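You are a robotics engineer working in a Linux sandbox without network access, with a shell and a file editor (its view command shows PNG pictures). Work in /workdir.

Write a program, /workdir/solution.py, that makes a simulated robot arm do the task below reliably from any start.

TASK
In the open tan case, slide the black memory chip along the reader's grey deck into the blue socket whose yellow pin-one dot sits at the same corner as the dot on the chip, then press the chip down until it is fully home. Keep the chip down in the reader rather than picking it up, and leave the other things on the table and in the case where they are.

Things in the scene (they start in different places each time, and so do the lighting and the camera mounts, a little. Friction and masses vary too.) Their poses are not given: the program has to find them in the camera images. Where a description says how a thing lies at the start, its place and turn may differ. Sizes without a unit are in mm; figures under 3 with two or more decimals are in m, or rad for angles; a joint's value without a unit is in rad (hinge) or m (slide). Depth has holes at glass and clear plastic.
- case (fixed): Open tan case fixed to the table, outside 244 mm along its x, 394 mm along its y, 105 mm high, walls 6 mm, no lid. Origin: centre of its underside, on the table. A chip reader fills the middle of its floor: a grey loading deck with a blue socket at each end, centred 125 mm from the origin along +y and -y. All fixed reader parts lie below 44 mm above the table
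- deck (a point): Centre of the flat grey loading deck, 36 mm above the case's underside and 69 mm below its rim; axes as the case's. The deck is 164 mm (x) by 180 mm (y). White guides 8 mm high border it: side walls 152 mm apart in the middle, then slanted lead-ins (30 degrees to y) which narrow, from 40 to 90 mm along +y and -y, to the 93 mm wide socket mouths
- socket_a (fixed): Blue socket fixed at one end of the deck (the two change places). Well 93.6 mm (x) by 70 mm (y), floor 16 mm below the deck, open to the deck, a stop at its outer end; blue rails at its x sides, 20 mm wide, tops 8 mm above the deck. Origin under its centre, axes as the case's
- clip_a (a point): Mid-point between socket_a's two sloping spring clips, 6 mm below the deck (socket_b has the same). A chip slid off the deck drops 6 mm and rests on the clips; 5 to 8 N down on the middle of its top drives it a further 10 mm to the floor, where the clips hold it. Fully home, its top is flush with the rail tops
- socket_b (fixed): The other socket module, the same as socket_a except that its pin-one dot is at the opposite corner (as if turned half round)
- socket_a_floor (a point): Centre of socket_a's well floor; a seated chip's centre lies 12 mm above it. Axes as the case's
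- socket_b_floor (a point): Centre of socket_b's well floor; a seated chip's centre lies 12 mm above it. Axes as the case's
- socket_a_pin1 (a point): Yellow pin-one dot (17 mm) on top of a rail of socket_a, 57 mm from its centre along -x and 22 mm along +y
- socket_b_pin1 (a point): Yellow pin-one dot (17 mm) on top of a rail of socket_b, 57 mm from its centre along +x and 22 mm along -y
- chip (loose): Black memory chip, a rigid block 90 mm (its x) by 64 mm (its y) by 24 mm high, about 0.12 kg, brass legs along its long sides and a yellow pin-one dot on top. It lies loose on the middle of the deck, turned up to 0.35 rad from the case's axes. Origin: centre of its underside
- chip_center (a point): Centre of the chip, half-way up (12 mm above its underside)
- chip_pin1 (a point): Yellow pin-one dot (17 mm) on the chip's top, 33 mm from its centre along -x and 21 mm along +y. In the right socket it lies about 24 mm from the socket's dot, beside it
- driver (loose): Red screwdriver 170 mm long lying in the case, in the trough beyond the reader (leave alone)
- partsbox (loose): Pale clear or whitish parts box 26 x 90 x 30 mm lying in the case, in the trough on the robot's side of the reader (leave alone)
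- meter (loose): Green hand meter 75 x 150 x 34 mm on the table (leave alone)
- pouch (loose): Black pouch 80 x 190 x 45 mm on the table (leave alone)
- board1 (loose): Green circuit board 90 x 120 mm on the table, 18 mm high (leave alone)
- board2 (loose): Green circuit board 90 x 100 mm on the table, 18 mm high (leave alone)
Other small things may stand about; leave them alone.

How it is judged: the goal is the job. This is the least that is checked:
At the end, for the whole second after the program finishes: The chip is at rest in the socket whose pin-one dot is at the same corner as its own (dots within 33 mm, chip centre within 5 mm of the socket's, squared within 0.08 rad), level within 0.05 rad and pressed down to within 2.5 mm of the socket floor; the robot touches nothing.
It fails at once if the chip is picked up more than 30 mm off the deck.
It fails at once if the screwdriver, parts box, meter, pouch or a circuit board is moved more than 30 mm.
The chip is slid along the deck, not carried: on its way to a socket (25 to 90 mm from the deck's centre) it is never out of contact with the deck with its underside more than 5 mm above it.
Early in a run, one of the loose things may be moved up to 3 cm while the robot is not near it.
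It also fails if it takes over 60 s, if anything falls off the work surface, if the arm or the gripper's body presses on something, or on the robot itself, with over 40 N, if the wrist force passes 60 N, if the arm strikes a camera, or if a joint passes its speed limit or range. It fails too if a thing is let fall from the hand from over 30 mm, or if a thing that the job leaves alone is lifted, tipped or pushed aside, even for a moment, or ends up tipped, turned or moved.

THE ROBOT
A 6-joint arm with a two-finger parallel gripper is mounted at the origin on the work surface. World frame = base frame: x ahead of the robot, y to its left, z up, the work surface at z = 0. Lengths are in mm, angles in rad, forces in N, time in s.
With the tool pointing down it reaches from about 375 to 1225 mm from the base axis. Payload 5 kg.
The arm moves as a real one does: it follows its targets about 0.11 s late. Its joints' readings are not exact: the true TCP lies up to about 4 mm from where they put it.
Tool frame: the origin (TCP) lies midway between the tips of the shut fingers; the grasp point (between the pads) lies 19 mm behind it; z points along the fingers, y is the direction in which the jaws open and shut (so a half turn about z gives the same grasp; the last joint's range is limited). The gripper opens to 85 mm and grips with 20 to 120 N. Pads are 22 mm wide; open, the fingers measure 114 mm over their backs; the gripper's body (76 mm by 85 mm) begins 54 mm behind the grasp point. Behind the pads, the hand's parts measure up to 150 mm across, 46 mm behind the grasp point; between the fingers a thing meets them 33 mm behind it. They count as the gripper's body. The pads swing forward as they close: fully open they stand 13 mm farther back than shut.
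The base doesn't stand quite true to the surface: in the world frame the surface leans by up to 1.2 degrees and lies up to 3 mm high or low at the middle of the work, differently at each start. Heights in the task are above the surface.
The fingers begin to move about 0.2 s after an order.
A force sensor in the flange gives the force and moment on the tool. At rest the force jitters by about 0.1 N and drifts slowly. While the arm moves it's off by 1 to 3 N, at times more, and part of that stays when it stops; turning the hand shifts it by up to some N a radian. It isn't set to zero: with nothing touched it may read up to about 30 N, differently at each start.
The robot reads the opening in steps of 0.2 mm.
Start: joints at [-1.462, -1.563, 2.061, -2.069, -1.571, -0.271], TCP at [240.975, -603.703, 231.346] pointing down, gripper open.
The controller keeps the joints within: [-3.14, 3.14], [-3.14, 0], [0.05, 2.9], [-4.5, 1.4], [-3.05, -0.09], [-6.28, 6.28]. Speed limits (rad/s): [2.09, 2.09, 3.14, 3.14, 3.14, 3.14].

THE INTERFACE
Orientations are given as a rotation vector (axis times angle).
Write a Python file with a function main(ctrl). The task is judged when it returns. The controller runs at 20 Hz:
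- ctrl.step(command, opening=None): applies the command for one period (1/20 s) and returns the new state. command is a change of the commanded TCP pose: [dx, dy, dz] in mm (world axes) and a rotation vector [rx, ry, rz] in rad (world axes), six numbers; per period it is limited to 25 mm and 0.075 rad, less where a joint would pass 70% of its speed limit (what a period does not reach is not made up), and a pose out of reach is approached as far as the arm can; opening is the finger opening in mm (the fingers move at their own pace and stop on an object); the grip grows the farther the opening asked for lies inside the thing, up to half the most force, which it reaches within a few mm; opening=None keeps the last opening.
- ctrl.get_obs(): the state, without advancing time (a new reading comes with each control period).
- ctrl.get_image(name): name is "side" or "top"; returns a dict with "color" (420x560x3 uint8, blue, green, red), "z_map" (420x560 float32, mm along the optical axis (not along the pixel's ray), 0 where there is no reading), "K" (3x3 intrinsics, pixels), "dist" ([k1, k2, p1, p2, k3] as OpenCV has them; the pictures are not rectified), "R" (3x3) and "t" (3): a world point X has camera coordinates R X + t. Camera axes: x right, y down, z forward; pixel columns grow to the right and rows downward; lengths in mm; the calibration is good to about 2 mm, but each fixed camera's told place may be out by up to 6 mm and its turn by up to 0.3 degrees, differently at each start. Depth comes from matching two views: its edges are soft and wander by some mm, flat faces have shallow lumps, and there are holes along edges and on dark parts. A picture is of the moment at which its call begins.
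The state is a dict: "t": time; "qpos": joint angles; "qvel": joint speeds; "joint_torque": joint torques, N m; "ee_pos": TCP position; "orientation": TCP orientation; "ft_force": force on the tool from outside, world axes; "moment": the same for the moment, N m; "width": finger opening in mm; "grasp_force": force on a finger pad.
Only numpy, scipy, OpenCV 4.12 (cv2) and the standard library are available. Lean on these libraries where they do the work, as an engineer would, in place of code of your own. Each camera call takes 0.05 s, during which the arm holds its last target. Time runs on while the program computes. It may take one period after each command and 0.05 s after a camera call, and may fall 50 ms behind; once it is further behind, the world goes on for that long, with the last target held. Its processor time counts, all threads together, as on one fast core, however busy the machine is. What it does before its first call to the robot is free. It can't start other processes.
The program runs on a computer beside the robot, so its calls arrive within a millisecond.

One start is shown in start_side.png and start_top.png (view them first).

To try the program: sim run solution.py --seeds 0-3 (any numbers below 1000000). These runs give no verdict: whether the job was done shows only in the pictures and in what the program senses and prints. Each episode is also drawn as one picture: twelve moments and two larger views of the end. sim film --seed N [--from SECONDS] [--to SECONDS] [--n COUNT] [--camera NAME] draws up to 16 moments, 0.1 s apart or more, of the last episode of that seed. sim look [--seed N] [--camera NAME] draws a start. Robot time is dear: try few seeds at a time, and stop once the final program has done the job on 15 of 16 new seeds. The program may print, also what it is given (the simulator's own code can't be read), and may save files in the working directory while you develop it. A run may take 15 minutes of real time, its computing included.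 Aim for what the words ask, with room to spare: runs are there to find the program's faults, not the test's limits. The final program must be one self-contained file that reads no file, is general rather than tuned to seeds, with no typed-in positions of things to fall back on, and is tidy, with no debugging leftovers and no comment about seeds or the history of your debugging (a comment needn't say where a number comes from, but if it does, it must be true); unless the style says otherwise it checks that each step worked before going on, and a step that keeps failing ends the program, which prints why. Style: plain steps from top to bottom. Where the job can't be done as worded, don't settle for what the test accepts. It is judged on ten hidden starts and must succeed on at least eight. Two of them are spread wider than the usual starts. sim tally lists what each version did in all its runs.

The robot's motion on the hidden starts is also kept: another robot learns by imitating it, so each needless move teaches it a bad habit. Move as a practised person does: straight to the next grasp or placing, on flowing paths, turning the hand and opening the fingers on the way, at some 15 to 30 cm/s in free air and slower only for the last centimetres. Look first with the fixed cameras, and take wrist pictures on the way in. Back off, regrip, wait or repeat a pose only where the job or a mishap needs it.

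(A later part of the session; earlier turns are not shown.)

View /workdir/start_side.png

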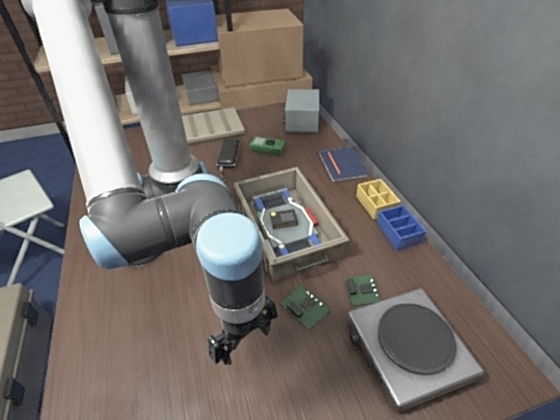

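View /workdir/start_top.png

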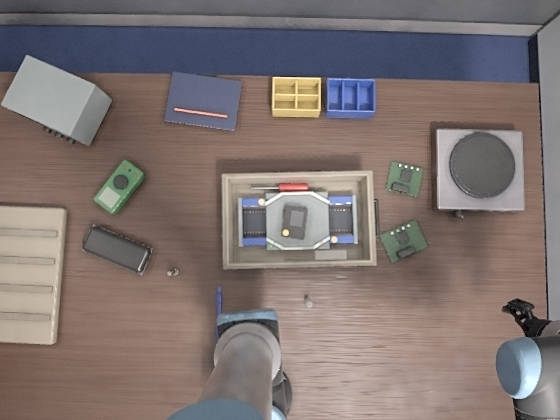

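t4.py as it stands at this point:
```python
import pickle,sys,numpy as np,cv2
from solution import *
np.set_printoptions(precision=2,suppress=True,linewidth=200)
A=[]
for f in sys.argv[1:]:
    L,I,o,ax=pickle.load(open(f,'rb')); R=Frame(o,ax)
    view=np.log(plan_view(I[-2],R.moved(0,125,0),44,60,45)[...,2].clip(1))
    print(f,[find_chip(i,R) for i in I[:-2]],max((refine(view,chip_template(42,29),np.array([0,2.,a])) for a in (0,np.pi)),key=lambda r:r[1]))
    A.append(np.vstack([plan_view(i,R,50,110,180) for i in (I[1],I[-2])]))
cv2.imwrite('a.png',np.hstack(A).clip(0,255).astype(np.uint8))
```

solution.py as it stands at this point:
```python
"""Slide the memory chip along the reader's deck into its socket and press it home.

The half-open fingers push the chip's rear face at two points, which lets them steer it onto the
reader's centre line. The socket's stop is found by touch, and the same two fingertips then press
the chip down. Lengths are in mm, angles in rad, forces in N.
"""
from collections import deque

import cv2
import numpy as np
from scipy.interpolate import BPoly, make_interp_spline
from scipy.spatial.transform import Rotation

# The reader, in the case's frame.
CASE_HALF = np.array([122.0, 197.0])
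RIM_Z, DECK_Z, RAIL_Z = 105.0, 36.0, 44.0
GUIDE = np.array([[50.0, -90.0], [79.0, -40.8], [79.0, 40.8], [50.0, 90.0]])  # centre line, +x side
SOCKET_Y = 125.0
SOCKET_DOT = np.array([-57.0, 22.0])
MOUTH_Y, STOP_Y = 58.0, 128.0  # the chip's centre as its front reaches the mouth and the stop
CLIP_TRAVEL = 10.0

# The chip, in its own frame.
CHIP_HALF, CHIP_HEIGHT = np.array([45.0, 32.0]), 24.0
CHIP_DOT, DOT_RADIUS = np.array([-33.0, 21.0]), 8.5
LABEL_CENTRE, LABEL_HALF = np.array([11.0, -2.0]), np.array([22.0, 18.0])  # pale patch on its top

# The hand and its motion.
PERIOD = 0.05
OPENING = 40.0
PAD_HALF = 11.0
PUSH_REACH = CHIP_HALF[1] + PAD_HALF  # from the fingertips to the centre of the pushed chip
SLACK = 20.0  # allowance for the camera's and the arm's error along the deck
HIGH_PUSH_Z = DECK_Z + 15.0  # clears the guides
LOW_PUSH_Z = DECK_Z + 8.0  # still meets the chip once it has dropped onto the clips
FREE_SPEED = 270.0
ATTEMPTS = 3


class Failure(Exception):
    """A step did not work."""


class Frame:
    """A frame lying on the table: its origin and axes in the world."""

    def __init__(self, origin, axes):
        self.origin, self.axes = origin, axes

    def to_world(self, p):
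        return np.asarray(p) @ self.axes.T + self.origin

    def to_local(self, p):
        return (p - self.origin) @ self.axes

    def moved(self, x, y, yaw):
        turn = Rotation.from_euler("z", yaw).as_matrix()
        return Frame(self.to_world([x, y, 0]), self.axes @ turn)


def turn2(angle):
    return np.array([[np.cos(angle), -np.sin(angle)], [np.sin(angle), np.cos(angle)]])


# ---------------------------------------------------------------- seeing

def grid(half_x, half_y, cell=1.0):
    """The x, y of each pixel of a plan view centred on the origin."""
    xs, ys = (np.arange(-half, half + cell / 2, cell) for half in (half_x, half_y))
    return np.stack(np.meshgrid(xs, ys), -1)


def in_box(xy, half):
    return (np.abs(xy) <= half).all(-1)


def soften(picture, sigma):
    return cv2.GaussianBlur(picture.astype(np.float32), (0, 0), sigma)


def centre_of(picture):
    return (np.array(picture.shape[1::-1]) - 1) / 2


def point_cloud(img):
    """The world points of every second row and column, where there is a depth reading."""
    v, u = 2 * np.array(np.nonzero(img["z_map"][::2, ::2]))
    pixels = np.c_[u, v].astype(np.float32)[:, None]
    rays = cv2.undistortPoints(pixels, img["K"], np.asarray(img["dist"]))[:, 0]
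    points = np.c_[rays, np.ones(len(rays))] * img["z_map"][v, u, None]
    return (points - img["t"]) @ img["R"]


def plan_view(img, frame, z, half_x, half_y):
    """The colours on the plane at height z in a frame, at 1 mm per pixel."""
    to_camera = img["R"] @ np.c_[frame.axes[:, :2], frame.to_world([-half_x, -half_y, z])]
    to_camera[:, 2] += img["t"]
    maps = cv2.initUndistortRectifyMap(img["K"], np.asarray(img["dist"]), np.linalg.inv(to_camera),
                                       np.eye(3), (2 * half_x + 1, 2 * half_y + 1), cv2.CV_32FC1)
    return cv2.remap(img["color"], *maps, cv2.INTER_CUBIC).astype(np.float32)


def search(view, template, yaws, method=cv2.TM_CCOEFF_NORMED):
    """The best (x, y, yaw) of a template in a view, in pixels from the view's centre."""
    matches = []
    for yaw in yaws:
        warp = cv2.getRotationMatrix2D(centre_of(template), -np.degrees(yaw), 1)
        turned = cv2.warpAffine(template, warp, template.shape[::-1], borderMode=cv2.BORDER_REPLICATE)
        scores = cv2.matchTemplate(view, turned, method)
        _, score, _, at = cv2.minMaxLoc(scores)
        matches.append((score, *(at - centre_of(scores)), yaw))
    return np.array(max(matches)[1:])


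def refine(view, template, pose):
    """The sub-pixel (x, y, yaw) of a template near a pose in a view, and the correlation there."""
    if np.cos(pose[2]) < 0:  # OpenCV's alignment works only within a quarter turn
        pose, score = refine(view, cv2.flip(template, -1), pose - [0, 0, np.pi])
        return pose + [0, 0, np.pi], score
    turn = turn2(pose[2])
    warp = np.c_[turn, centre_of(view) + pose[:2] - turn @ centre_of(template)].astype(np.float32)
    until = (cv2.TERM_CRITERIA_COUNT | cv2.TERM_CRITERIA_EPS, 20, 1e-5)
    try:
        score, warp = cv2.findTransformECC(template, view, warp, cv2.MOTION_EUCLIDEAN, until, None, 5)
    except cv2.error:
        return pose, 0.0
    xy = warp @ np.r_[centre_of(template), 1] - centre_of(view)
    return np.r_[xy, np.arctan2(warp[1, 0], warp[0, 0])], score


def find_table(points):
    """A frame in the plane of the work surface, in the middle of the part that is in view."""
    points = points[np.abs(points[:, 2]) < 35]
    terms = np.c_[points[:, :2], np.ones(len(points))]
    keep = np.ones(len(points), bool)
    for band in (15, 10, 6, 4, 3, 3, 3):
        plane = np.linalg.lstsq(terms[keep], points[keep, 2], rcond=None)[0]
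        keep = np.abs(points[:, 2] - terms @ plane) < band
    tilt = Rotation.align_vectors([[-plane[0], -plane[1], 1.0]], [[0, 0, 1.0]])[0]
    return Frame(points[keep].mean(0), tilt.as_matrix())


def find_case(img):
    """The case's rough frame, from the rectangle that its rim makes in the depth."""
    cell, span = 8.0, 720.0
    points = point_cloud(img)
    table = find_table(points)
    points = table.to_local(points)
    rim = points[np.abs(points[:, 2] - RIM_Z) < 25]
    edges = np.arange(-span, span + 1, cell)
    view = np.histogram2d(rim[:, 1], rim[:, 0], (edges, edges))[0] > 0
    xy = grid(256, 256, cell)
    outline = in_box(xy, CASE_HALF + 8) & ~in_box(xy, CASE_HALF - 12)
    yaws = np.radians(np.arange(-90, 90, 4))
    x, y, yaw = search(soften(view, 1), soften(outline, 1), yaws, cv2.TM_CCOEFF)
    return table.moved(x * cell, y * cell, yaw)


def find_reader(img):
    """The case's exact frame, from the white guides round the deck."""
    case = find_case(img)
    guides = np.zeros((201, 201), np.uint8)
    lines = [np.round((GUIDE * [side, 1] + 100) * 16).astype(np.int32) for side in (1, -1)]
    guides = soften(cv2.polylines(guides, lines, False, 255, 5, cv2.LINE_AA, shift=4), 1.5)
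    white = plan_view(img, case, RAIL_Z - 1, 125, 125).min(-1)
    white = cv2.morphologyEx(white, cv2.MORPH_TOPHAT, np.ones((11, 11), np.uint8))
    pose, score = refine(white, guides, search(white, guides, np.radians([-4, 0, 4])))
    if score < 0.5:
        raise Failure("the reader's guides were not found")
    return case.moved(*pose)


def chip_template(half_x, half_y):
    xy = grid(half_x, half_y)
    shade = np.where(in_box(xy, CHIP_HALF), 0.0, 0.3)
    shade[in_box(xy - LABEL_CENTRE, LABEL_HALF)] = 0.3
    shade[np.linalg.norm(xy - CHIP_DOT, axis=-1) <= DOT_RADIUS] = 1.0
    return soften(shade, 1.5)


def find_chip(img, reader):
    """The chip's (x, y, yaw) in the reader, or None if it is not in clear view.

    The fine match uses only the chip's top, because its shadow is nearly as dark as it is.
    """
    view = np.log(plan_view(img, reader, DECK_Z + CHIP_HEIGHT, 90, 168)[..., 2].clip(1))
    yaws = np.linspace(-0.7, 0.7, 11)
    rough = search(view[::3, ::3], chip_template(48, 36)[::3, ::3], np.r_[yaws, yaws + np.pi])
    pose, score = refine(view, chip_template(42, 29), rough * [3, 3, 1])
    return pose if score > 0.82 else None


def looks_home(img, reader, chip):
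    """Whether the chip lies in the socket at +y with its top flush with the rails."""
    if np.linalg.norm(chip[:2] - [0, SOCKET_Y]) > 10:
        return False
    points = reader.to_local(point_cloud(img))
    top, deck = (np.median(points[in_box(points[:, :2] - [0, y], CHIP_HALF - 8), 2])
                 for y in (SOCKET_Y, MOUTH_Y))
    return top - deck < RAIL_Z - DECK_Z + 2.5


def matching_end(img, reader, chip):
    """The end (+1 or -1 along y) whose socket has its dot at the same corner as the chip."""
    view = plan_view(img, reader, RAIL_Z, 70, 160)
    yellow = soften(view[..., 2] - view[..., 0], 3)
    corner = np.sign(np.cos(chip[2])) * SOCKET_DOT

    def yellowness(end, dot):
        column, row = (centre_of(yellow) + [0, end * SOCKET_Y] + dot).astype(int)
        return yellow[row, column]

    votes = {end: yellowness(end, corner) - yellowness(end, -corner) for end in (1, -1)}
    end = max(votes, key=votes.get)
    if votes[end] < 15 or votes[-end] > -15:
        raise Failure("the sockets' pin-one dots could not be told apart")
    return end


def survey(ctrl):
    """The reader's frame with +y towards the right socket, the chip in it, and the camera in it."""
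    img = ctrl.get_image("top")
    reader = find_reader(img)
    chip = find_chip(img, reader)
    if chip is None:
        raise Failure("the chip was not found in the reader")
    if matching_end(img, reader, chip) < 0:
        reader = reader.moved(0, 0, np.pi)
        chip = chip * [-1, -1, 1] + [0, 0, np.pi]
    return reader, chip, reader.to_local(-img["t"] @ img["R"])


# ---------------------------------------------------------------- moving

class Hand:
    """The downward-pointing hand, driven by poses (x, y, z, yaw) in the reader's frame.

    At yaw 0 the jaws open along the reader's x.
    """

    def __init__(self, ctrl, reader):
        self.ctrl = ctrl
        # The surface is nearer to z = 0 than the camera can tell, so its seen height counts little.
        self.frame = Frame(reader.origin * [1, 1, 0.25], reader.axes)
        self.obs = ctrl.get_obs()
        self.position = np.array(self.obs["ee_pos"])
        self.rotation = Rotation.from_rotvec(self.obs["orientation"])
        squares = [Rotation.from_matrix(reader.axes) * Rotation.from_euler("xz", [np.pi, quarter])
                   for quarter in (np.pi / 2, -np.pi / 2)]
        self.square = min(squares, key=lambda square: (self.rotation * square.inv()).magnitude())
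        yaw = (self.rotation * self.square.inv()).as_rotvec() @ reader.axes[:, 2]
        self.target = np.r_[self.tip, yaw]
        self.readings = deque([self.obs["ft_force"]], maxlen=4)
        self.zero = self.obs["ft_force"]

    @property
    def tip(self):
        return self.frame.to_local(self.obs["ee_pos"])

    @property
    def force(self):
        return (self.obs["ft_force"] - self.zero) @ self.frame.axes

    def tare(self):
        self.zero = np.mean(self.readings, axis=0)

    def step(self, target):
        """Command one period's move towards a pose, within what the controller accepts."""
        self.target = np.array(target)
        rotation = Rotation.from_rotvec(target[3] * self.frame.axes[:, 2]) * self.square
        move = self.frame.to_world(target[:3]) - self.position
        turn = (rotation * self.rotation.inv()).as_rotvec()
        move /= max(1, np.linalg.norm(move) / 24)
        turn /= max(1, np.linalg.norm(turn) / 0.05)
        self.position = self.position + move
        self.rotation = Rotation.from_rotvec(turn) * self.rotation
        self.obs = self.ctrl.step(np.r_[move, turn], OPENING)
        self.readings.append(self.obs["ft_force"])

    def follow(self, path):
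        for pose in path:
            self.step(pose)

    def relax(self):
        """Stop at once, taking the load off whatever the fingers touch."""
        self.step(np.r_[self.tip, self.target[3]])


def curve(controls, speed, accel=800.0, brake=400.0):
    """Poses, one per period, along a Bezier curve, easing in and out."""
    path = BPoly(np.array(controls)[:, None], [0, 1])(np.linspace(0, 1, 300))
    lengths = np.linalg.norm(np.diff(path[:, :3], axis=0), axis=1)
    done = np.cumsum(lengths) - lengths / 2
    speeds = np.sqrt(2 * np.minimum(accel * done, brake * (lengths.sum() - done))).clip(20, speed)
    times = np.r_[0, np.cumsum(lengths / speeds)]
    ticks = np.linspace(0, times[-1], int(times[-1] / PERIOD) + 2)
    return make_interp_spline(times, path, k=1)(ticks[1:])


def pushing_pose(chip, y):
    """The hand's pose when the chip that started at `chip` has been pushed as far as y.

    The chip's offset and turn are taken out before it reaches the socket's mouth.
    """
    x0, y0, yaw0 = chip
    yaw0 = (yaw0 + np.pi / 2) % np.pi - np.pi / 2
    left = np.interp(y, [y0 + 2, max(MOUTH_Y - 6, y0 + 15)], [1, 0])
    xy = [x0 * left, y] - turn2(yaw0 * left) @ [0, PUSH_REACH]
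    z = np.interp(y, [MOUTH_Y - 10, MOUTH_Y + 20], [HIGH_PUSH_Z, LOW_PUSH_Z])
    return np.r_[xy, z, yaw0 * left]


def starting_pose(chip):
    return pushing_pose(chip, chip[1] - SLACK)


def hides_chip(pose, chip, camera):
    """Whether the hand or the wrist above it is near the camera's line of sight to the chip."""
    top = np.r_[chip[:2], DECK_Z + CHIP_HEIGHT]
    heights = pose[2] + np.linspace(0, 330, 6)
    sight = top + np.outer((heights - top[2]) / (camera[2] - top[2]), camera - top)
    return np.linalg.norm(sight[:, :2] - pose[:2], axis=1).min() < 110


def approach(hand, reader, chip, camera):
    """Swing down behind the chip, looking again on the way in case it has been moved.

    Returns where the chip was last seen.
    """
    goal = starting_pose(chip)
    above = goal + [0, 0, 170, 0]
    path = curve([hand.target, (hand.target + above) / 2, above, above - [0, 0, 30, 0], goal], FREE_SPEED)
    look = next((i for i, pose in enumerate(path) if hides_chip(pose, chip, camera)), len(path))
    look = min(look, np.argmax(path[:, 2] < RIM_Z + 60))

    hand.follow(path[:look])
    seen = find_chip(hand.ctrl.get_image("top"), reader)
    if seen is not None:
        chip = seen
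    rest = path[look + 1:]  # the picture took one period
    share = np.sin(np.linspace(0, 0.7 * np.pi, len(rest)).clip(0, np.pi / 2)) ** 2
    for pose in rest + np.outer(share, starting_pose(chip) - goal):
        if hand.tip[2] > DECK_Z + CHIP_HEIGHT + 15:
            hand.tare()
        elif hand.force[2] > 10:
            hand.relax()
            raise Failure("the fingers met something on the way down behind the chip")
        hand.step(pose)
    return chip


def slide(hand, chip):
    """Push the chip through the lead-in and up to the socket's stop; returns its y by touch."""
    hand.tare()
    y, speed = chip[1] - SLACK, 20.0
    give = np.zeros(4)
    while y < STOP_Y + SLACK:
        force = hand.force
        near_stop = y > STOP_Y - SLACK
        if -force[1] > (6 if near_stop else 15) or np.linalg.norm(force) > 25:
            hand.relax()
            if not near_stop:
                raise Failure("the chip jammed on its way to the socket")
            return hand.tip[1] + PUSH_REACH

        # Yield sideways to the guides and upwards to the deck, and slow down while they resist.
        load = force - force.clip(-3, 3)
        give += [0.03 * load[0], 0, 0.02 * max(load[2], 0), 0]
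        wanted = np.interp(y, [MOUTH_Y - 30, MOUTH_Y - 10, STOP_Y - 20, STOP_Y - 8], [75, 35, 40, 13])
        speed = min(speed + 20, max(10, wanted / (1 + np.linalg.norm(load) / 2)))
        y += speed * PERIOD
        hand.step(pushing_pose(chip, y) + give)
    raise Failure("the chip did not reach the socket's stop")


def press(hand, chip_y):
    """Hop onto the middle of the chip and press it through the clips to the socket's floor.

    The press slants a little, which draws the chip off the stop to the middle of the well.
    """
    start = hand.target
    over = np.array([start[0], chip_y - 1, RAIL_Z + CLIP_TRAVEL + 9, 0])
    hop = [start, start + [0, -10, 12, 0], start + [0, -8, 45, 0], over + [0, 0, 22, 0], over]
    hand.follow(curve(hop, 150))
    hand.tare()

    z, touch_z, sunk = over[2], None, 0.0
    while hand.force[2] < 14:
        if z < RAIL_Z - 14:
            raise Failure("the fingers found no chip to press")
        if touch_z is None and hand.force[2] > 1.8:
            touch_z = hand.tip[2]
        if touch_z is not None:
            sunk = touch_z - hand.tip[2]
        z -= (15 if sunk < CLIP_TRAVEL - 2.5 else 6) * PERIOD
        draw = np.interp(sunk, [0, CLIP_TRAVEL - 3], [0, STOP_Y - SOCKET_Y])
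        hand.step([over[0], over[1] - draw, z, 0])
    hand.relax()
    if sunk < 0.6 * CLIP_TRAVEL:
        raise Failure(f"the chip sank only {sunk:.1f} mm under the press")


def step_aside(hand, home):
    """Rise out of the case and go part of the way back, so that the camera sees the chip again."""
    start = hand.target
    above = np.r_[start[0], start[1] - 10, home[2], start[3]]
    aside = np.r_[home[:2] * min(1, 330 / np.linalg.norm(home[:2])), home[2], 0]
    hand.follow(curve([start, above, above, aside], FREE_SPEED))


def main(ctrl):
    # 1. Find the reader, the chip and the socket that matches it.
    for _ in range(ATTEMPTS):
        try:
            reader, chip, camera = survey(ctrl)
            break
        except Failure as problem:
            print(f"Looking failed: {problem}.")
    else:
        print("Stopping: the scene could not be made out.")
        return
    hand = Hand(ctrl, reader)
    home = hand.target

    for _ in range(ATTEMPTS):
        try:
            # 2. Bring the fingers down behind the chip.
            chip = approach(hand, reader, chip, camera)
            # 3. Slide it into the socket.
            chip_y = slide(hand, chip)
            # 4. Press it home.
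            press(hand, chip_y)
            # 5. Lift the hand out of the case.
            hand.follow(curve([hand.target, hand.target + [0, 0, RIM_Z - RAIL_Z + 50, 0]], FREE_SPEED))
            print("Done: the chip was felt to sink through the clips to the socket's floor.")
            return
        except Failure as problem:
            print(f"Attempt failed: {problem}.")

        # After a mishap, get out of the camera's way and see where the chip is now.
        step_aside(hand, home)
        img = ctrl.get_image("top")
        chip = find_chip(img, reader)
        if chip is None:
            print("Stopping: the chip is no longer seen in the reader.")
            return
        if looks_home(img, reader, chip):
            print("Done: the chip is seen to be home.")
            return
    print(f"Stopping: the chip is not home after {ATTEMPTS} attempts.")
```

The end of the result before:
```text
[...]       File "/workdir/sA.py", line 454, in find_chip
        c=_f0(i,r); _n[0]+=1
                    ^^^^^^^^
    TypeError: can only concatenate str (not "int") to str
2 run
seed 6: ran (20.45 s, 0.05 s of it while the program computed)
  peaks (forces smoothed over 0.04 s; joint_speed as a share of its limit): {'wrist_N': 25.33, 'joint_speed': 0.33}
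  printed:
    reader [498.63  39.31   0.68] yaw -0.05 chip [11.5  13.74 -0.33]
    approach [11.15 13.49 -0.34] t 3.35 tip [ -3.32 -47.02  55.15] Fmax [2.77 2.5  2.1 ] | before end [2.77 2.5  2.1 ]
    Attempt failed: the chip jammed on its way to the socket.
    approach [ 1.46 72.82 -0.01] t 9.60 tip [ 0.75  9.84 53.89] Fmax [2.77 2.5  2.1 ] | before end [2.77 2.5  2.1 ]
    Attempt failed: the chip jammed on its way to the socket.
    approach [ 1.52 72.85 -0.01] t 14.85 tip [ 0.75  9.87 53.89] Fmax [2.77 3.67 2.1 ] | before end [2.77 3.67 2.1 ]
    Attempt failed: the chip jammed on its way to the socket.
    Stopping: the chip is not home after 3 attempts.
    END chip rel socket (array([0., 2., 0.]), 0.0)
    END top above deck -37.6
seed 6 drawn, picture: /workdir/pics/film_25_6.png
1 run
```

```bash
cd /workdir; python3 - <<'E'
import pickle,numpy as np
L=pickle.load(open('/workdir/data/s499_39.pkl','rb'))[0]
for r in L[(L[:,0]>4.6)&(L[:,0]<5.8)]: print(' '.join(f'{v:7.2f}' for v in r))
E
```

```text
   4.65    2.00    0.00   20.83   47.31    0.00    0.05   17.07   48.21   -1.04   -0.29    0.74
   4.70    2.00    0.00   22.64   46.88    0.00    0.05   18.87   47.79   -1.05   -0.36    0.63
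   4.75    2.00    0.00   24.47   46.46    0.00    0.05   20.68   47.37   -1.14   -0.52    0.82
   4.80    2.00    0.00   26.30   46.03    0.00    0.05   22.49   46.94   -0.60   -0.15    0.68
   4.85    2.00    0.00   28.14   45.60    0.00    0.05   24.32   46.52   -0.64    0.26    0.48
   4.90    2.00    0.00   29.98   45.17    0.00    0.05   26.15   46.09   -0.95    0.41    0.13
   4.95    2.00    0.00   31.84   44.74    0.00    0.09   27.87   45.70   -6.17  -13.85   12.43
   5.00    2.00   -0.09   32.34   44.81    0.00    0.47   29.01   45.65   -8.57  -19.90   20.24
   5.05    2.00    0.47   29.01   45.65    0.00    0.75   29.98   45.68   -4.94  -14.95   15.65
   5.10    2.00    0.47   28.91   47.58    0.00    0.78   29.84   45.81    0.32   -1.60    1.46
   5.15    2.00    0.47   28.71   51.32    0.00    0.48   29.54   46.42   -0.66    0.55   -1.65
   5.20    2.00    0.47   28.41   56.97    0.00    0.29   29.12   48.41   -1.21    0.28   -1.38
   5.25    2.00    0.47   28.00   64.56    0.00    0.22   28.77   52.11   -1.14    0.76   -1.87
   5.30    2.00    0.46   27.46   74.07    0.00    0.20   28.40   57.65   -0.94    1.08   -2.31
   5.35    2.00    0.42   26.76   85.51    0.00    0.22   27.96   65.08   -0.29    0.94   -2.22
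   5.40    2.00    0.35   25.85   98.57    0.00    0.25   27.39   74.42    0.12    0.23   -1.82
   5.45    2.00    0.20   24.73  111.80    0.00    0.30   26.67   85.54   -0.05    0.69   -0.80
   5.50    2.00   -0.05   23.32  125.00    0.00    0.36   25.74   97.90   -0.14    0.75    0.55
   5.55    2.00   -0.44   21.48  138.15    0.00    0.34   24.58  110.84   -0.18    0.22    1.61
   5.60    2.00   -1.06   19.01  151.18    0.00    0.17   23.11  123.97   -0.64    0.96    0.42
   5.65    2.00   -2.00   15.62  163.98    0.00   -0.21   21.17  137.10   -0.48    1.82    0.24
   5.70    2.00   -3.38   10.98  176.34    0.00   -0.84   18.55  150.10   -1.23    2.24    0.37
   5.75    2.00   -5.34    4.70  187.86    0.00   -1.81   15.00  162.84   -1.78    1.95    0.55
```

```bash
cd /workdir; python3 - <<'E'
s=open('solution.py').read()
a=s.index('def slide('); b=s.index('def press(')
s=s[:a]+'''def slide(hand, chip):
    """Push the chip through the lead-in and up to the socket's stop; returns its y by touch."""
    hand.tare()
    y, speed = chip[1] - SLACK, 20.0
    give, lowest = 0.0, 0.0
    while y < STOP_Y + SLACK and lowest < DECK_Z + CHIP_HEIGHT:
        sideways, forwards, upwards = hand.force
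        near_stop = y > STOP_Y - SLACK
        if upwards > max(6, -0.6 * forwards):  # the fingertips rub on the reader: ease up
            lowest = hand.tip[2] + 4
        elif -forwards > (6 if near_stop else 15) or abs(sideways) > 20:
            hand.relax()
            if not near_stop:
                raise Failure("the chip jammed on its way to the socket")
            return hand.tip[1] + PUSH_REACH
        else:  # push on, yielding sideways to the guides and slowing down while they resist
            load = hand.force - hand.force.clip(-3, 3)
            give += 0.03 * load[0]
            wanted = np.interp(y, [MOUTH_Y - 30, MOUTH_Y - 10, STOP_Y - 20, STOP_Y - 8], [75, 35, 40, 13])
            speed = min(speed + 20, max(10, wanted / (1 + np.linalg.norm(load) / 2)))
            y += speed * PERIOD
        pose = pushing_pose(chip, y) + [give, 0, 0, 0]
        pose[2] = max(pose[2], lowest)
        hand.step(pose)
    raise Failure("the chip did not reach the socket's stop")


'''+s[b:]
s=s.replace("chip_y - 1, RAIL_Z + CLIP_TRAVEL + 9, 0])","chip_y - 1, start[2] + CLIP_TRAVEL + 9, 0])")
s=s.replace("LOW_PUSH_Z = DECK_Z + 8.0  # still meets","LOW_PUSH_Z = RAIL_Z  # still meets")
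open('solution.py','w').write(s)
E
cat > mk.sh <<'X'
mk(){ (cat solution.py; echo "$2"; cat wrap.py) > $1; }
mk dev.py ''
mk sA.py '
_f0=find_chip; _cnt=[0]
def find_chip(i,r):
    c=_f0(i,r); _cnt[0]+=1
    return c+([20,22,0] if _cnt[0]==1 else [9,0,.12] if _cnt[0]==2 else 0)'
mk sB.py '
_i0=Hand.__init__
def _i(s,c,r): _i0(s,c,Frame(r.to_world([10,0,-28]),r.axes))
Hand.__init__=_i'
mk sC.py '
_f0=find_chip; _cnt=[0]
def find_chip(i,r):
    c=_f0(i,r); _cnt[0]+=1
    return c+([-20,0,0] if _cnt[0]<=2 else 0)'
X
bash mk.sh; sim run sA.py --seeds 4-5; sim run sB.py --seeds 6-6;  sim run sC.py --seeds 7-7
```

```text
seed 4: ran (19.1 s)
  peaks (forces smoothed over 0.04 s; joint_speed as a share of its limit): {'wrist_N': 47.94, 'joint_speed': 0.3}
  printed:
    reader [549.84 -75.59   1.09] yaw 2.97 chip [-27.7  -42.19   3.46]
    approach [  1.36 -20.05   3.57] t 3.55 tip [ 19.53 -79.08  55.16] Fmax [2.21 2.47 2.73] | before end [2.21 2.47 2.73]
    Attempt failed: the chip jammed on its way to the socket.
    approach [-15.77  38.44   3.47] t 9.40 tip [ -1.66 -22.24  55.17] Fmax [2.39 5.43 2.73] | before end [2.39 5.43 2.73]
    slide 132.10809645940748 t 13.15 tip [ 0.08 89.11 43.85] Fmax [31.28 36.61 32.48] | before end [31.28 36.61 32.48]
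    press None t 15.25 tip [ -0.46 128.38  46.47] Fmax [ 4.58 10.23 18.58] | before end [ 1.86 10.23  5.22]
    Done: the chip was felt to sink through the clips to the socket's floor.
    END chip rel socket (array([-0.23,  1.92,  3.11]), 0.9637287528794782)
    END top above deck 8.0
seed 5: ran (13.4 s)
  peaks (forces smoothed over 0.04 s; joint_speed as a share of its limit): {'wrist_N': 21.88, 'joint_speed': 0.26}
  printed:
    reader [515.1  -66.77  -9.37] yaw -0.09 chip [31.67 38.24 -0.09]
    approach [20.64 16.26  0.03] t 3.10 tip [ 21.91 -46.66  55.15] Fmax [3.2  3.56 2.05] | before end [3.2  3.56 2.05]
    slide 125.72883412662355 t 6.60 tip [ 0.1  82.73 44.12] Fmax [ 3.08 17.31  1.87] | before end [3.08 2.81 1.77]
    press None t 8.80 tip [  0.92 121.75  44.88] Fmax [ 5.41  9.65 23.9 ] | before end [1.22 9.65 4.87]
    Done: the chip was felt to sink through the clips to the socket's floor.
    END chip rel socket (array([ 0.14, -1.39, -0.02]), 0.9135435983662673)
    END top above deck 8.8
seed 4 drawn, picture: /workdir/pics/film_27_4.png
seed 5 drawn, picture: /workdir/pics/film_27_5.png
2 run
seed 6: ran (13.75 s, 0.05 s of it while the program computed)
  peaks (forces smoothed over 0.04 s; joint_speed as a share of its limit): {'wrist_N': 18.13, 'joint_speed': 0.33}
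  printed:
    reader [498.63  39.31   0.68] yaw -0.05 chip [11.5  13.74 -0.33]
    approach [11.15 13.49 -0.34] t 3.35 tip [ -3.32 -47.02  55.15] Fmax [2.77 2.5  2.1 ] | before end [2.77 2.5  2.1 ]
    slide 127.98493613023138 t 7.15 tip [-0.04 84.98 49.68] Fmax [ 6.17 18.08 12.43] | before end [ 6.17 13.85 12.43]
    press None t 9.10 tip [  0.46 124.12  53.99] Fmax [ 5.58  9.99 19.58] | before end [2.44 9.99 5.83]
    Done: the chip was felt to sink through the clips to the socket's floor.
    END chip rel socket (array([ 0.78,  0.12, -0.01]), 0.9771676310915526)
    END top above deck 8.3
seed 6 drawn, picture: /workdir/pics/film_28_6.png
1 run
seed 7: ran (18.8 s)
  peaks (forces smoothed over 0.04 s; joint_speed as a share of its limit): {'wrist_N': 18.14, 'joint_speed': 0.36}
  printed:
    reader [568.35 144.58   7.03] yaw 3.03 chip [20.57  0.99  3.47]
    approach [-19.42   0.98   3.47] t 4.05 tip [ -5.27 -59.64  55.15] Fmax [2.06 2.79 1.96] | before end [2.06 2.79 1.96]
    Attempt failed: the chip jammed on its way to the socket.
    approach [11.4  42.43  3.23] t 9.50 tip [ 15.22 -20.38  55.15] Fmax [2.06 2.79 1.99] | before end [2.06 2.79 1.99]
    slide 128.04523207299428 t 12.85 tip [-0.04 85.05 44.01] Fmax [14.84 16.91  3.23] | before end [14.84 16.91  3.23]
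    press None t 14.95 tip [ -0.52 124.17  46.9 ] Fmax [ 5.55  9.16 20.08] | before end [1.57 9.16 6.18]
    Done: the chip was felt to sink through the clips to the socket's floor.
    END chip rel socket (array([-1.21,  0.75,  3.15]), 0.9678392717999648)
    END top above deck 10.1
seed 7 drawn, picture: /workdir/pics/film_29_7.png
1 run
```

```bash
cd /workdir; cat > tr.py <<'E'
import pickle,numpy as np,sys
L=pickle.load(open(sys.argv[1],'rb'))[0]
for r in L[(L[:,1]==2)&(L[:,8]<57)&(L[:,7]<45)]: print(' '.join(f'{v:7.2f}' for v in r))
E
python3 tr.py data/s550_-76.pkl; echo;  python3 tr.py data/s568_145.pkl; python3 t4.py data/s550_-76.pkl data/s568_145.pkl; sim film --seed 4 --from 9.4 --to 12 --n 12 --camera top
```

```text
   3.60    2.00   19.38  -77.09   51.00    0.43   19.53  -78.96   52.95   -0.10   -0.96    0.02
   3.65    2.00   19.38  -74.09   51.00    0.43   19.57  -78.23   51.70    0.49   -1.40   -0.73
   3.70    2.00   19.38  -70.34   51.00    0.43   19.54  -76.44   51.19    0.97   -0.63    0.24
   3.75    2.00   19.38  -66.59   51.00    0.43   19.48  -73.69   51.03    0.81   -0.80    0.51
   3.80    2.00   19.38  -62.84   51.00    0.43   19.43  -70.37   50.99    0.71   -0.23    0.41
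   3.85    2.00   19.38  -59.09   51.00    0.43   19.40  -66.78   50.98    0.80   -0.41    0.38
   3.90    2.00   18.92  -55.53   51.00    0.42   19.37  -63.09   50.99    1.22   -0.39   -1.00
   3.95    2.00   17.94  -52.18   51.00    0.40   19.19  -59.44   50.98    1.85    0.20    0.06
   4.00    2.00   16.94  -48.80   51.00    0.38   18.68  -55.91   50.98    1.08    0.77   -0.43
   4.05    2.00   15.94  -45.41   51.00    0.35   17.90  -52.48   50.98    1.13   -0.66   -0.81
   4.10    2.00   14.93  -41.99   51.00    0.33   16.98  -49.08   50.98    0.87   -0.52   -0.63
   4.15    2.00   13.91  -38.55   51.00    0.31   16.00  -45.67   50.99    1.76    0.45   -0.02
   4.20    2.00   12.89  -35.09   51.00    0.28   14.99  -42.25   50.99    0.14   -0.37   -0.11
   4.25    2.00   11.85  -31.61   51.00    0.26   13.97  -38.81   50.99    1.01   -0.56   -0.82
   4.30    2.00   10.82  -28.10   51.00    0.24   12.95  -35.35   50.99    0.26   -0.36   -1.33
   4.35    2.00    9.77  -24.57   51.00    0.21   11.91  -31.86   51.00    1.30   -0.79   -0.27
   4.40    2.00    8.72  -21.02   51.00    0.19   10.87  -28.36   51.00    1.50   -1.09    0.45
   4.45    2.00    7.67  -17.45   51.00    0.17    9.83  -24.83   51.00    1.36   -0.57    0.08
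   4.50    2.00    6.62  -13.85   51.00    0.14    8.78  -21.28   51.00    0.74   -1.43    0.13
   4.55    2.00    5.58  -10.30   51.00    0.12    7.73  -17.71   51.00    1.24   -1.95   -0.44
   4.60    2.00    4.64   -7.09   51.00    0.10    6.67  -14.15   51.00    1.23   -1.34   -0.23
   4.65    2.00    3.79   -4.18   51.00    0.08    5.66  -10.72   51.01    0.16   -1.35    0.30
   4.70    2.00    3.03   -1.55   51.00    0.07    4.73   -7.53   51.01    1.07   -1.04    0.62
   4.75    2.00    2.34    0.83   51.00    0.05    3.88   -4.60   51.01    4.02   -4.35    2.79
   4.80    2.00    2.04    1.99   51.00    0.04    3.78   -2.63   50.63   21.11  -24.08   21.28
   4.85    2.00    2.04    1.99   54.63    0.04    3.89   -1.51   50.47   31.28  -36.61   32.48
   4.90    2.00    2.04    1.99   54.47    0.04    4.49   -0.82   51.10   28.67  -27.23    8.94
   4.95    2.00    4.49   -0.82   51.10    0.04    5.03   -0.39   51.71   27.10  -23.50    7.82
   5.00    2.00    4.49   -0.93   53.00    0.04    5.43   -0.87   51.41   17.80  -15.98    3.78
   5.05    2.00    4.49   -1.14   56.71    0.04    5.83   -1.35   51.48   11.54  -10.63    0.67
   5.10    2.00    4.50   -1.46   62.32    0.04    5.81   -1.58   53.29    7.38   -7.23   -0.78
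   9.45    2.00   -1.81  -20.24   51.00    0.33   -1.65  -22.15   52.95   -0.33   -0.26    0.44
   9.50    2.00   -1.81  -17.24   51.00    0.33   -1.61  -21.42   51.69    0.08   -0.47    0.06
   9.55    2.00   -1.81  -13.49   51.00    0.33   -1.64  -19.62   51.18   -0.45   -0.95    0.82
   9.60    2.00   -1.81   -9.74   51.00    0.33   -1.70  -16.86   51.02   -0.01   -0.56    0.47
   9.65    2.00   -1.81   -6.28   51.00    0.33   -1.76  -13.54   50.98   -0.64   -0.20    0.68
   9.70    2.00   -1.81   -3.17   51.00    0.33   -1.80  -10.07   50.98    0.30    0.27    0.31
   9.75    2.00   -1.81   -0.37   51.00    0.33   -1.82   -6.71   50.99   -0.19   -0.07    0.70
   9.80    2.00   -1.41    1.38   51.00    0.27   -1.82   -3.62   51.00   -0.91    1.09    0.85
   9.85    2.00   -1.07    3.05   51.00    0.21   -1.69   -1.06   51.01    0.29    0.73    0.42
   9.90    2.00   -0.78    4.68   51.00    0.16   -1.43    1.01   51.00    2.75   -0.23    0.89
   9.95    2.00   -0.55    6.25   50.77    0.11   -0.97    2.66   50.90    3.51   -4.40    3.46
  10.00    2.00   -0.41    7.12   50.54    0.09   -0.67    4.22   50.82    3.40   -4.21    5.00
  10.05    2.00   -0.30    7.86   50.36    0.07   -0.58    5.67   50.75    2.31   -1.72    1.15
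  10.10    2.00   -0.08    9.53   49.95    0.02   -0.47    6.83   50.59    0.98   -2.49    0.95
  10.15    2.00    0.03   11.29   49.53    0.00   -0.32    8.06   50.33    1.09   -1.73    1.55
  10.20    2.00    0.03   13.07   49.12    0.00   -0.17    9.55   49.97    0.29   -3.24    1.51
  10.25    2.00    0.03   14.66   48.75    0.00   -0.07   11.20   49.58    0.47   -2.17    0.72
  10.30    2.00    0.03   16.45   48.33    0.00   -0.03   12.87   49.18    0.70   -1.81    0.92
  10.35    2.00    0.03   18.25   47.91    0.00   -0.01   14.57   48.78    0.53   -1.96    0.29
  10.40    2.00    0.03   20.05   47.49    0.00   -0.01   16.33   48.38    0.90   -1.90    0.90
  10.45    2.00    0.03   21.86   47.07    0.00   -0.01   18.11   47.96    0.74   -1.85    0.72
  10.50    2.00    0.03   23.68   46.64    0.00   -0.01   19.91   47.54    0.69   -1.14    0.59
  10.55    2.00    0.03   25.51   46.21    0.00   -0.01   21.73   47.12    0.55   -1.67    0.56
  10.60    2.00    0.03   27.35   45.79    0.00   -0.01   23.55   46.69    0.54   -1.95    0.42
  10.65    2.00    0.03   29.19   45.36    0.00    0.00   25.37   46.26    0.49   -1.12    0.38
  10.70    2.00    0.03   31.04   44.92    0.00    0.00   27.21   45.83    0.21   -1.39    0.37
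  10.75    2.00    0.03   32.90   44.49    0.00    0.00   29.05   45.40    0.69   -1.08    0.02
  10.80    2.00    0.03   34.77   44.05    0.00   -0.00   30.90   44.97   -0.05   -1.07    0.64
  10.85    2.00    0.03   36.64   44.00    0.00    0.00   32.76   44.54    0.58   -1.84    0.58
  10.90    2.00    0.03   38.52   44.00    0.00    0.02   34.62   44.24    1.17   -2.01    0.77
  10.95    2.00    0.03   40.41   44.00    0.00    0.03   36.49   44.09   -0.10   -1.98    0.73
  11.00    2.00    0.03   42.31   44.00    0.00    0.02   38.37   44.03    0.23   -1.96    0.70
  11.05    2.00    0.03   44.21   44.00    0.00    0.01   40.26   44.02    0.53   -2.03    1.11
  11.10    2.00    0.03   46.13   44.00    0.00    0.01   42.16   44.01    0.73   -2.07    0.62
  11.15    2.00    0.03   48.05   44.00    0.00    0.01   44.07   44.01    0.27   -1.52    0.94

   4.10    2.00   -5.44  -57.68   51.00    0.33   -5.31  -59.50   52.93    0.17   -0.49   -0.12
   4.15    2.00   -5.44  -54.68   51.00    0.33   -5.28  -58.78   51.69    0.63   -0.16    0.00
   4.20    2.00   -5.44  -50.93   51.00    0.33   -5.32  -57.01   51.19    0.14   -0.02    0.24
   4.25    2.00   -5.44  -47.18   51.00    0.33   -5.37  -54.28   51.03   -0.02   -0.34   -0.37
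   4.30    2.00   -5.44  -43.43   51.00    0.33   -5.41  -50.96   50.99    0.29   -0.51    0.44
   4.35    2.00   -5.44  -39.68   51.00    0.33   -5.43  -47.37   50.98   -0.33   -2.84    0.31
   4.40    2.00   -5.23  -36.10   51.00    0.32   -5.44  -43.69   50.99   -0.41   -0.08   -0.28
   4.45    2.00   -4.78  -32.68   51.00    0.29   -5.37  -40.02   51.00   -1.01   -1.49   -0.71
   4.50    2.00   -4.34  -29.23   51.00    0.27   -5.14  -36.45   51.00    0.32   -0.88   -0.31
   4.55    2.00   -3.91  -25.75   51.00    0.24   -4.79  -32.95   51.00   -0.49   -0.79    0.16
   4.60    2.00   -3.48  -22.25   51.00    0.22   -4.39  -29.47   51.00    0.04   -0.78   -0.12
   4.65    2.00   -3.07  -18.72   51.00    0.19   -3.96  -25.98   51.00    0.06   -1.06   -0.65
   4.70    2.00   -2.65  -15.17   51.00    0.17   -3.54  -22.48   51.00   -0.31   -0.12    0.72
   4.75    2.00   -2.24  -11.59   51.00    0.14   -3.12  -18.96   51.00   -0.12   -0.79   -0.37
   4.80    2.00   -1.87   -8.27   51.00    0.12   -2.70  -15.41   51.00    0.50   -0.49    1.04
   4.85    2.00   -1.54   -5.26   51.00    0.10   -2.31  -11.95   51.00    0.01   -0.30   -0.75
   4.90    2.00   -1.24   -2.53   51.00    0.08   -1.93   -8.68   51.00    0.43    0.56   -0.29
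   4.95    2.00   -0.97   -0.07   51.00    0.06   -2.10   -5.98   51.30  -14.84  -16.91    3.23
   5.00    2.00   -2.10   -5.98   51.30    0.06   -2.63   -3.69   51.86   -0.42    2.43    1.09
   5.05    2.00   -2.10   -6.08   53.29    0.06   -1.77   -3.62   51.37    0.34    0.79   -0.74
   5.10    2.00   -2.10   -6.28   57.14    0.06   -1.78   -4.79   52.03   -0.07   -0.69   -0.63
   5.15    2.00   -2.10   -6.58   62.97    0.06   -1.82   -5.59   54.14   -0.56    0.79   -1.40
   9.55    2.00   15.07  -18.41   51.00    0.09   15.20  -20.24   52.94   -0.54   -1.30   -0.10
   9.60    2.00   15.07  -15.41   51.00    0.09   15.23  -19.51   51.70   -0.12   -1.93    0.59
   9.65    2.00   15.07  -11.66   51.00    0.09   15.20  -17.74   51.20   -0.06   -0.82    0.69
   9.70    2.00   15.07   -8.23   51.00    0.09   15.15  -15.02   51.03   -0.37   -0.45    0.37
   9.75    2.00   15.07   -5.14   51.00    0.09   15.11  -11.82   50.98   -0.46   -0.49    0.01
   9.80    2.00   15.07   -2.36   51.00    0.09   15.08   -8.59   50.98   -0.26   -0.24   -0.01
   9.85    2.00   15.07    0.14   51.00    0.09   15.07   -5.55   50.98   -0.98   -0.20    0.24
   9.90    2.00   14.14    2.37   51.00    0.08   15.04   -2.75   50.98   -0.64    0.07    0.07
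   9.95    2.00   11.79    4.36   51.00    0.07   14.65   -0.27   50.99   -2.76   -3.80    0.91
  10.00    2.00   10.28    5.64   50.87    0.06   13.26    1.83   51.15   -3.49   -4.49    0.79
  10.05    2.00    9.12    6.61   50.64    0.05   11.64    3.67   51.17   -2.53   -2.98    0.34
  10.10    2.00    7.09    8.34   50.23    0.04   10.23    5.16   51.01   -1.07   -2.55   -0.05
  10.15    2.00    5.04   10.09   49.82    0.03    8.72    6.63   50.71    0.04   -0.95    0.51
  10.20    2.00    2.99   11.85   49.40    0.02    7.00    8.26   50.30    0.42   -0.23   -0.34
  10.25    2.00    0.93   13.62   48.99    0.01    5.11    9.97   49.86    0.21   -0.85    0.09
  10.30    2.00   -0.01   15.40   48.57    0.00    3.14   11.71   49.45   -0.16   -0.89    0.50
  10.35    2.00   -0.01   17.20   48.15    0.00    1.49   13.49   49.05   -0.20   -0.63   -0.41
  10.40    2.00   -0.01   19.00   47.73    0.00    0.53   15.28   48.65    0.08    0.15    1.03
  10.45    2.00   -0.01   20.81   47.31    0.00    0.14   17.07   48.22   -0.53   -1.07    0.78
  10.50    2.00   -0.01   22.62   46.89    0.00    0.01   18.86   47.78   -0.52   -0.54    0.83
  10.55    2.00   -0.01   24.45   46.46    0.00   -0.03   20.67   47.36   -0.29   -0.30    1.05
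  10.60    2.00   -0.01   26.28   46.04    0.00   -0.04   22.48   46.93   -0.46   -0.39    0.67
  10.65    2.00   -0.01   28.12   45.61    0.00   -0.05   24.30   46.51   -0.09   -0.84    1.36
  10.70    2.00   -0.01   29.96   45.18    0.00   -0.05   26.13   46.08    0.08   -0.61    0.72
  10.75    2.00   -0.01   31.82   44.74    0.00   -0.05   27.97   45.66    0.23   -0.28    0.53
  10.80    2.00   -0.01   33.68   44.31    0.00   -0.05   29.82   45.22    0.26   -0.59    0.72
  10.85    2.00   -0.01   35.55   44.00    0.00   -0.05   31.67   44.79   -0.20   -0.94    0.97
  10.90    2.00   -0.01   37.42   44.00    0.00   -0.04   33.53   44.41   -0.66   -0.94    0.78
  10.95    2.00   -0.01   39.31   44.00    0.00   -0.03   35.40   44.17   -0.74   -0.82    0.04
  11.00    2.00   -0.01   41.20   44.00    0.00   -0.02   37.28   44.07   -1.20   -1.62    0.09
  11.05    2.00   -0.01   43.10   44.00    0.00   -0.04   39.17   44.03   -0.30   -1.10    0.39
  11.10    2.00   -0.01   45.01   44.00    0.00   -0.04   41.06   44.02   -0.36   -0.76    0.03
  11.15    2.00   -0.01   46.93   44.00    0.00   -0.04   42.96   44.02   -0.15   -0.56    0.45
  11.20    2.00   -0.01   48.85   44.00    0.00   -0.05   44.87   44.02    0.01   -0.66    1.03
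data/s550_-76.pkl [array([ -7.7 , -20.19,   3.46]), array([ -7.64, -20.05,   3.45]), array([-15.82,  38.47,   3.47]), array([-15.77,  38.44,   3.47])] (array([-0.23,  1.92,  3.11]), 0.9637287528794782)
data/s568_145.pkl [array([0.57, 0.99, 3.47]), array([0.58, 0.98, 3.47]), array([11.44, 42.49,  3.22]), array([11.4 , 42.43,  3.23])] (array([-1.21,  0.75,  3.15]), 0.9678392717999648)
picture: /workdir/pics/part_0_4.png
```

```bash
cd /workdir; cat > qs.py <<'E'
import numpy as np,sys
from multiprocessing import Pool
def samples(n,wide,seed=0):
    r=np.random.default_rng(seed); m=n*4
    x=r.uniform(-13,13,m); y=r.uniform(-23,23,m); a=r.uniform(-.35,.35,m)
    if wide:
        d=r.uniform(15,30,m); p=r.uniform(0,7,m); x+=d*np.cos(p); y+=d*np.sin(p)
    ok=np.ones(m,bool)
    for sx in(1,-1):
        for sy in(1,-1):
            X=x+sx*45*np.cos(a)-sy*32*np.sin(a); Y=y+sx*45*np.sin(a)+sy*32*np.cos(a)
            ok&=abs(X)<np.interp(abs(Y),[40,90],[76,46.5])
    return x[ok][:n],y[ok][:n],a[ok][:n],r.normal(0,4.5,n).clip(-11,11),r.normal(0,4.5,n).clip(-11,11),r.normal(0,1,n),r.uniform(.7,1.1,n),r.uniform(.25,.5,n)
def sim(S,opening=40,kx=0,ka=0,ya=2,yb=52,yba=52,c=50,cap=8,piv=0,trace=False):
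    x0,y0,a0,ex,ey,ev,mp,mg=S; n=len(x0); x,y,a=x0.copy(),y0.copy(),a0.copy()
    K=3.;dt=.03;M=dt/.4; st=np.zeros((10,n)); Fm=np.zeros(n); alive=np.ones(n,bool); prev=None; give=np.zeros(n)
    off=np.clip(kx*x0+ka*a0,-cap,cap); us=[s*(opening/2+t) for s in(1,-1) for t in(0,7)]
    vx=vy=w=np.zeros(n); lag=np.zeros(n); yy=y0-12; xs=x0+ev
    for it in range(int(150/dt)):
        yy=np.minimum(yy+dt,88)
        l=np.clip(1-(yy-y0-ya)/(np.maximum(yb,y0+15)-y0-ya),0,1); la=np.clip(1-(yy-y0-ya)/(np.maximum(yba,y0+12)-y0-ya),0,1)
        h=a0*la; ch,sh=np.cos(h),np.sin(h)
        px=xs*l+ex+32*sh+off*ch+give; py=yy+ey-32*ch+off*sh
        P=[(px+u*ch,py+u*sh) for u in us]
        if prev is None: prev=P
        ca,sa=np.cos(a),np.sin(a); fx=np.zeros(n);fy=fx.copy();tz=fx.copy()
        def contact(i,X,Y,nx,ny,pen,mu,ox,oy):
            nonlocal fx,fy,tz
            N=K*np.maximum(pen,0); rx,ry=X-x,Y-y
            st[i]=np.clip(st[i]+K*((ox-(vx-w*ry))*ny-(oy-(vy+w*rx))*nx),-mu*N,mu*N)
            Fx=N*nx+st[i]*ny;Fy=N*ny-st[i]*nx; fx=fx+Fx;fy=fy+Fy;tz=tz+rx*Fy-ry*Fx
        for i,(X,Y) in enumerate(P):
            u=(X-x)*ca+(Y-y)*sa; v=-(X-x)*sa+(Y-y)*ca
            contact(i,X,Y,-sa,ca,np.where((abs(u)<45)&(v<-28),v+32,0),mp,X-prev[i][0],Y-prev[i][1])
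        prev=P; F=np.hypot(fx,fy); Fm=np.maximum(Fm,F)
        for j,s in enumerate((1,-1)):
            X=x+s*45*ca-32*sa;Y=y+s*45*sa+32*ca; sl=(Y>40)&(Y<90)
            contact(4+j,X,Y,-s*np.where(sl,.861,1),np.where(sl,-.508,0),(s*X-np.interp(Y,[40,90],[76,46.5]))*np.where(sl,.861,1),mg,0,0)
            u=(s*46.5-x)*ca+(90-y)*sa; v=-(s*46.5-x)*sa+(90-y)*ca
            contact(6+j,s*46.5,90,-s*ca,-s*sa,np.where(abs(v)<31,45-s*u,0),mg,0,0)
        vx,vy,w=M*fx,M*fy,M*tz/c**2; x=x+vx;y=y+vy;a=a+w
    return Fm
def run(kw):
    out=[]
    for wide in(0,1):
        for c in (32,52):
            F=sim(samples(600,wide),c=c,**kw); out.append(f'{100*np.mean(F>1.2):5.1f}/{100*np.mean(F>4):4.1f}')
    return kw,out
if __name__=='__main__':
    for kw,o in Pool(4).imap(run,eval(sys.argv[1])): print(' '.join(o),kw,flush=True)
E
time OMP_NUM_THREADS=1 python3 qs.py "[dict(opening=o,ka=ka,kx=kx) for o in (40,52,62) for ka,kx in ((0,0),(-25,0),(-25,.4),(0,.4))]"
```

```text
 20.2/ 1.0  10.0/ 1.3  24.2/ 2.3  17.2/ 3.8 {'opening': 40, 'ka': 0, 'kx': 0}
 38.2/ 7.2   9.8/ 1.0  31.8/ 5.2  14.5/ 3.3 {'opening': 40, 'ka': -25, 'kx': 0}
 44.8/ 9.8   9.7/ 1.0  48.3/ 9.7  14.2/ 3.0 {'opening': 40, 'ka': -25, 'kx': 0.4}
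 30.0/ 3.8  10.0/ 1.2  44.2/ 8.5  14.5/ 3.0 {'opening': 40, 'ka': 0, 'kx': 0.4}
  8.7/ 0.0   9.2/ 1.0  10.2/ 1.0  14.8/ 3.7 {'opening': 52, 'ka': 0, 'kx': 0}
 24.2/ 0.5   9.3/ 1.0  19.5/ 1.2  14.2/ 3.5 {'opening': 52, 'ka': -25, 'kx': 0}
 26.7/ 0.7   9.8/ 1.2  32.0/ 1.5  14.3/ 3.0 {'opening': 52, 'ka': -25, 'kx': 0.4}
 15.2/ 0.0   9.2/ 1.0  32.0/ 1.8  14.0/ 3.0 {'opening': 52, 'ka': 0, 'kx': 0.4}
  1.3/ 0.0   9.0/ 0.7   8.2/ 1.0  15.3/ 3.0 {'opening': 62, 'ka': 0, 'kx': 0}
  4.5/ 0.2  10.0/ 1.5   9.0/ 1.8  14.5/ 3.7 {'opening': 62, 'ka': -25, 'kx': 0}
  4.7/ 0.0  10.2/ 1.3   9.0/ 1.5  15.7/ 4.5 {'opening': 62, 'ka': -25, 'kx': 0.4}
  2.8/ 0.0  10.2/ 1.8   6.5/ 1.7  15.5/ 4.5 {'opening': 62, 'ka': 0, 'kx': 0.4}

real	0m53.047s
user	3m17.154s
sys	0m0.152s
```

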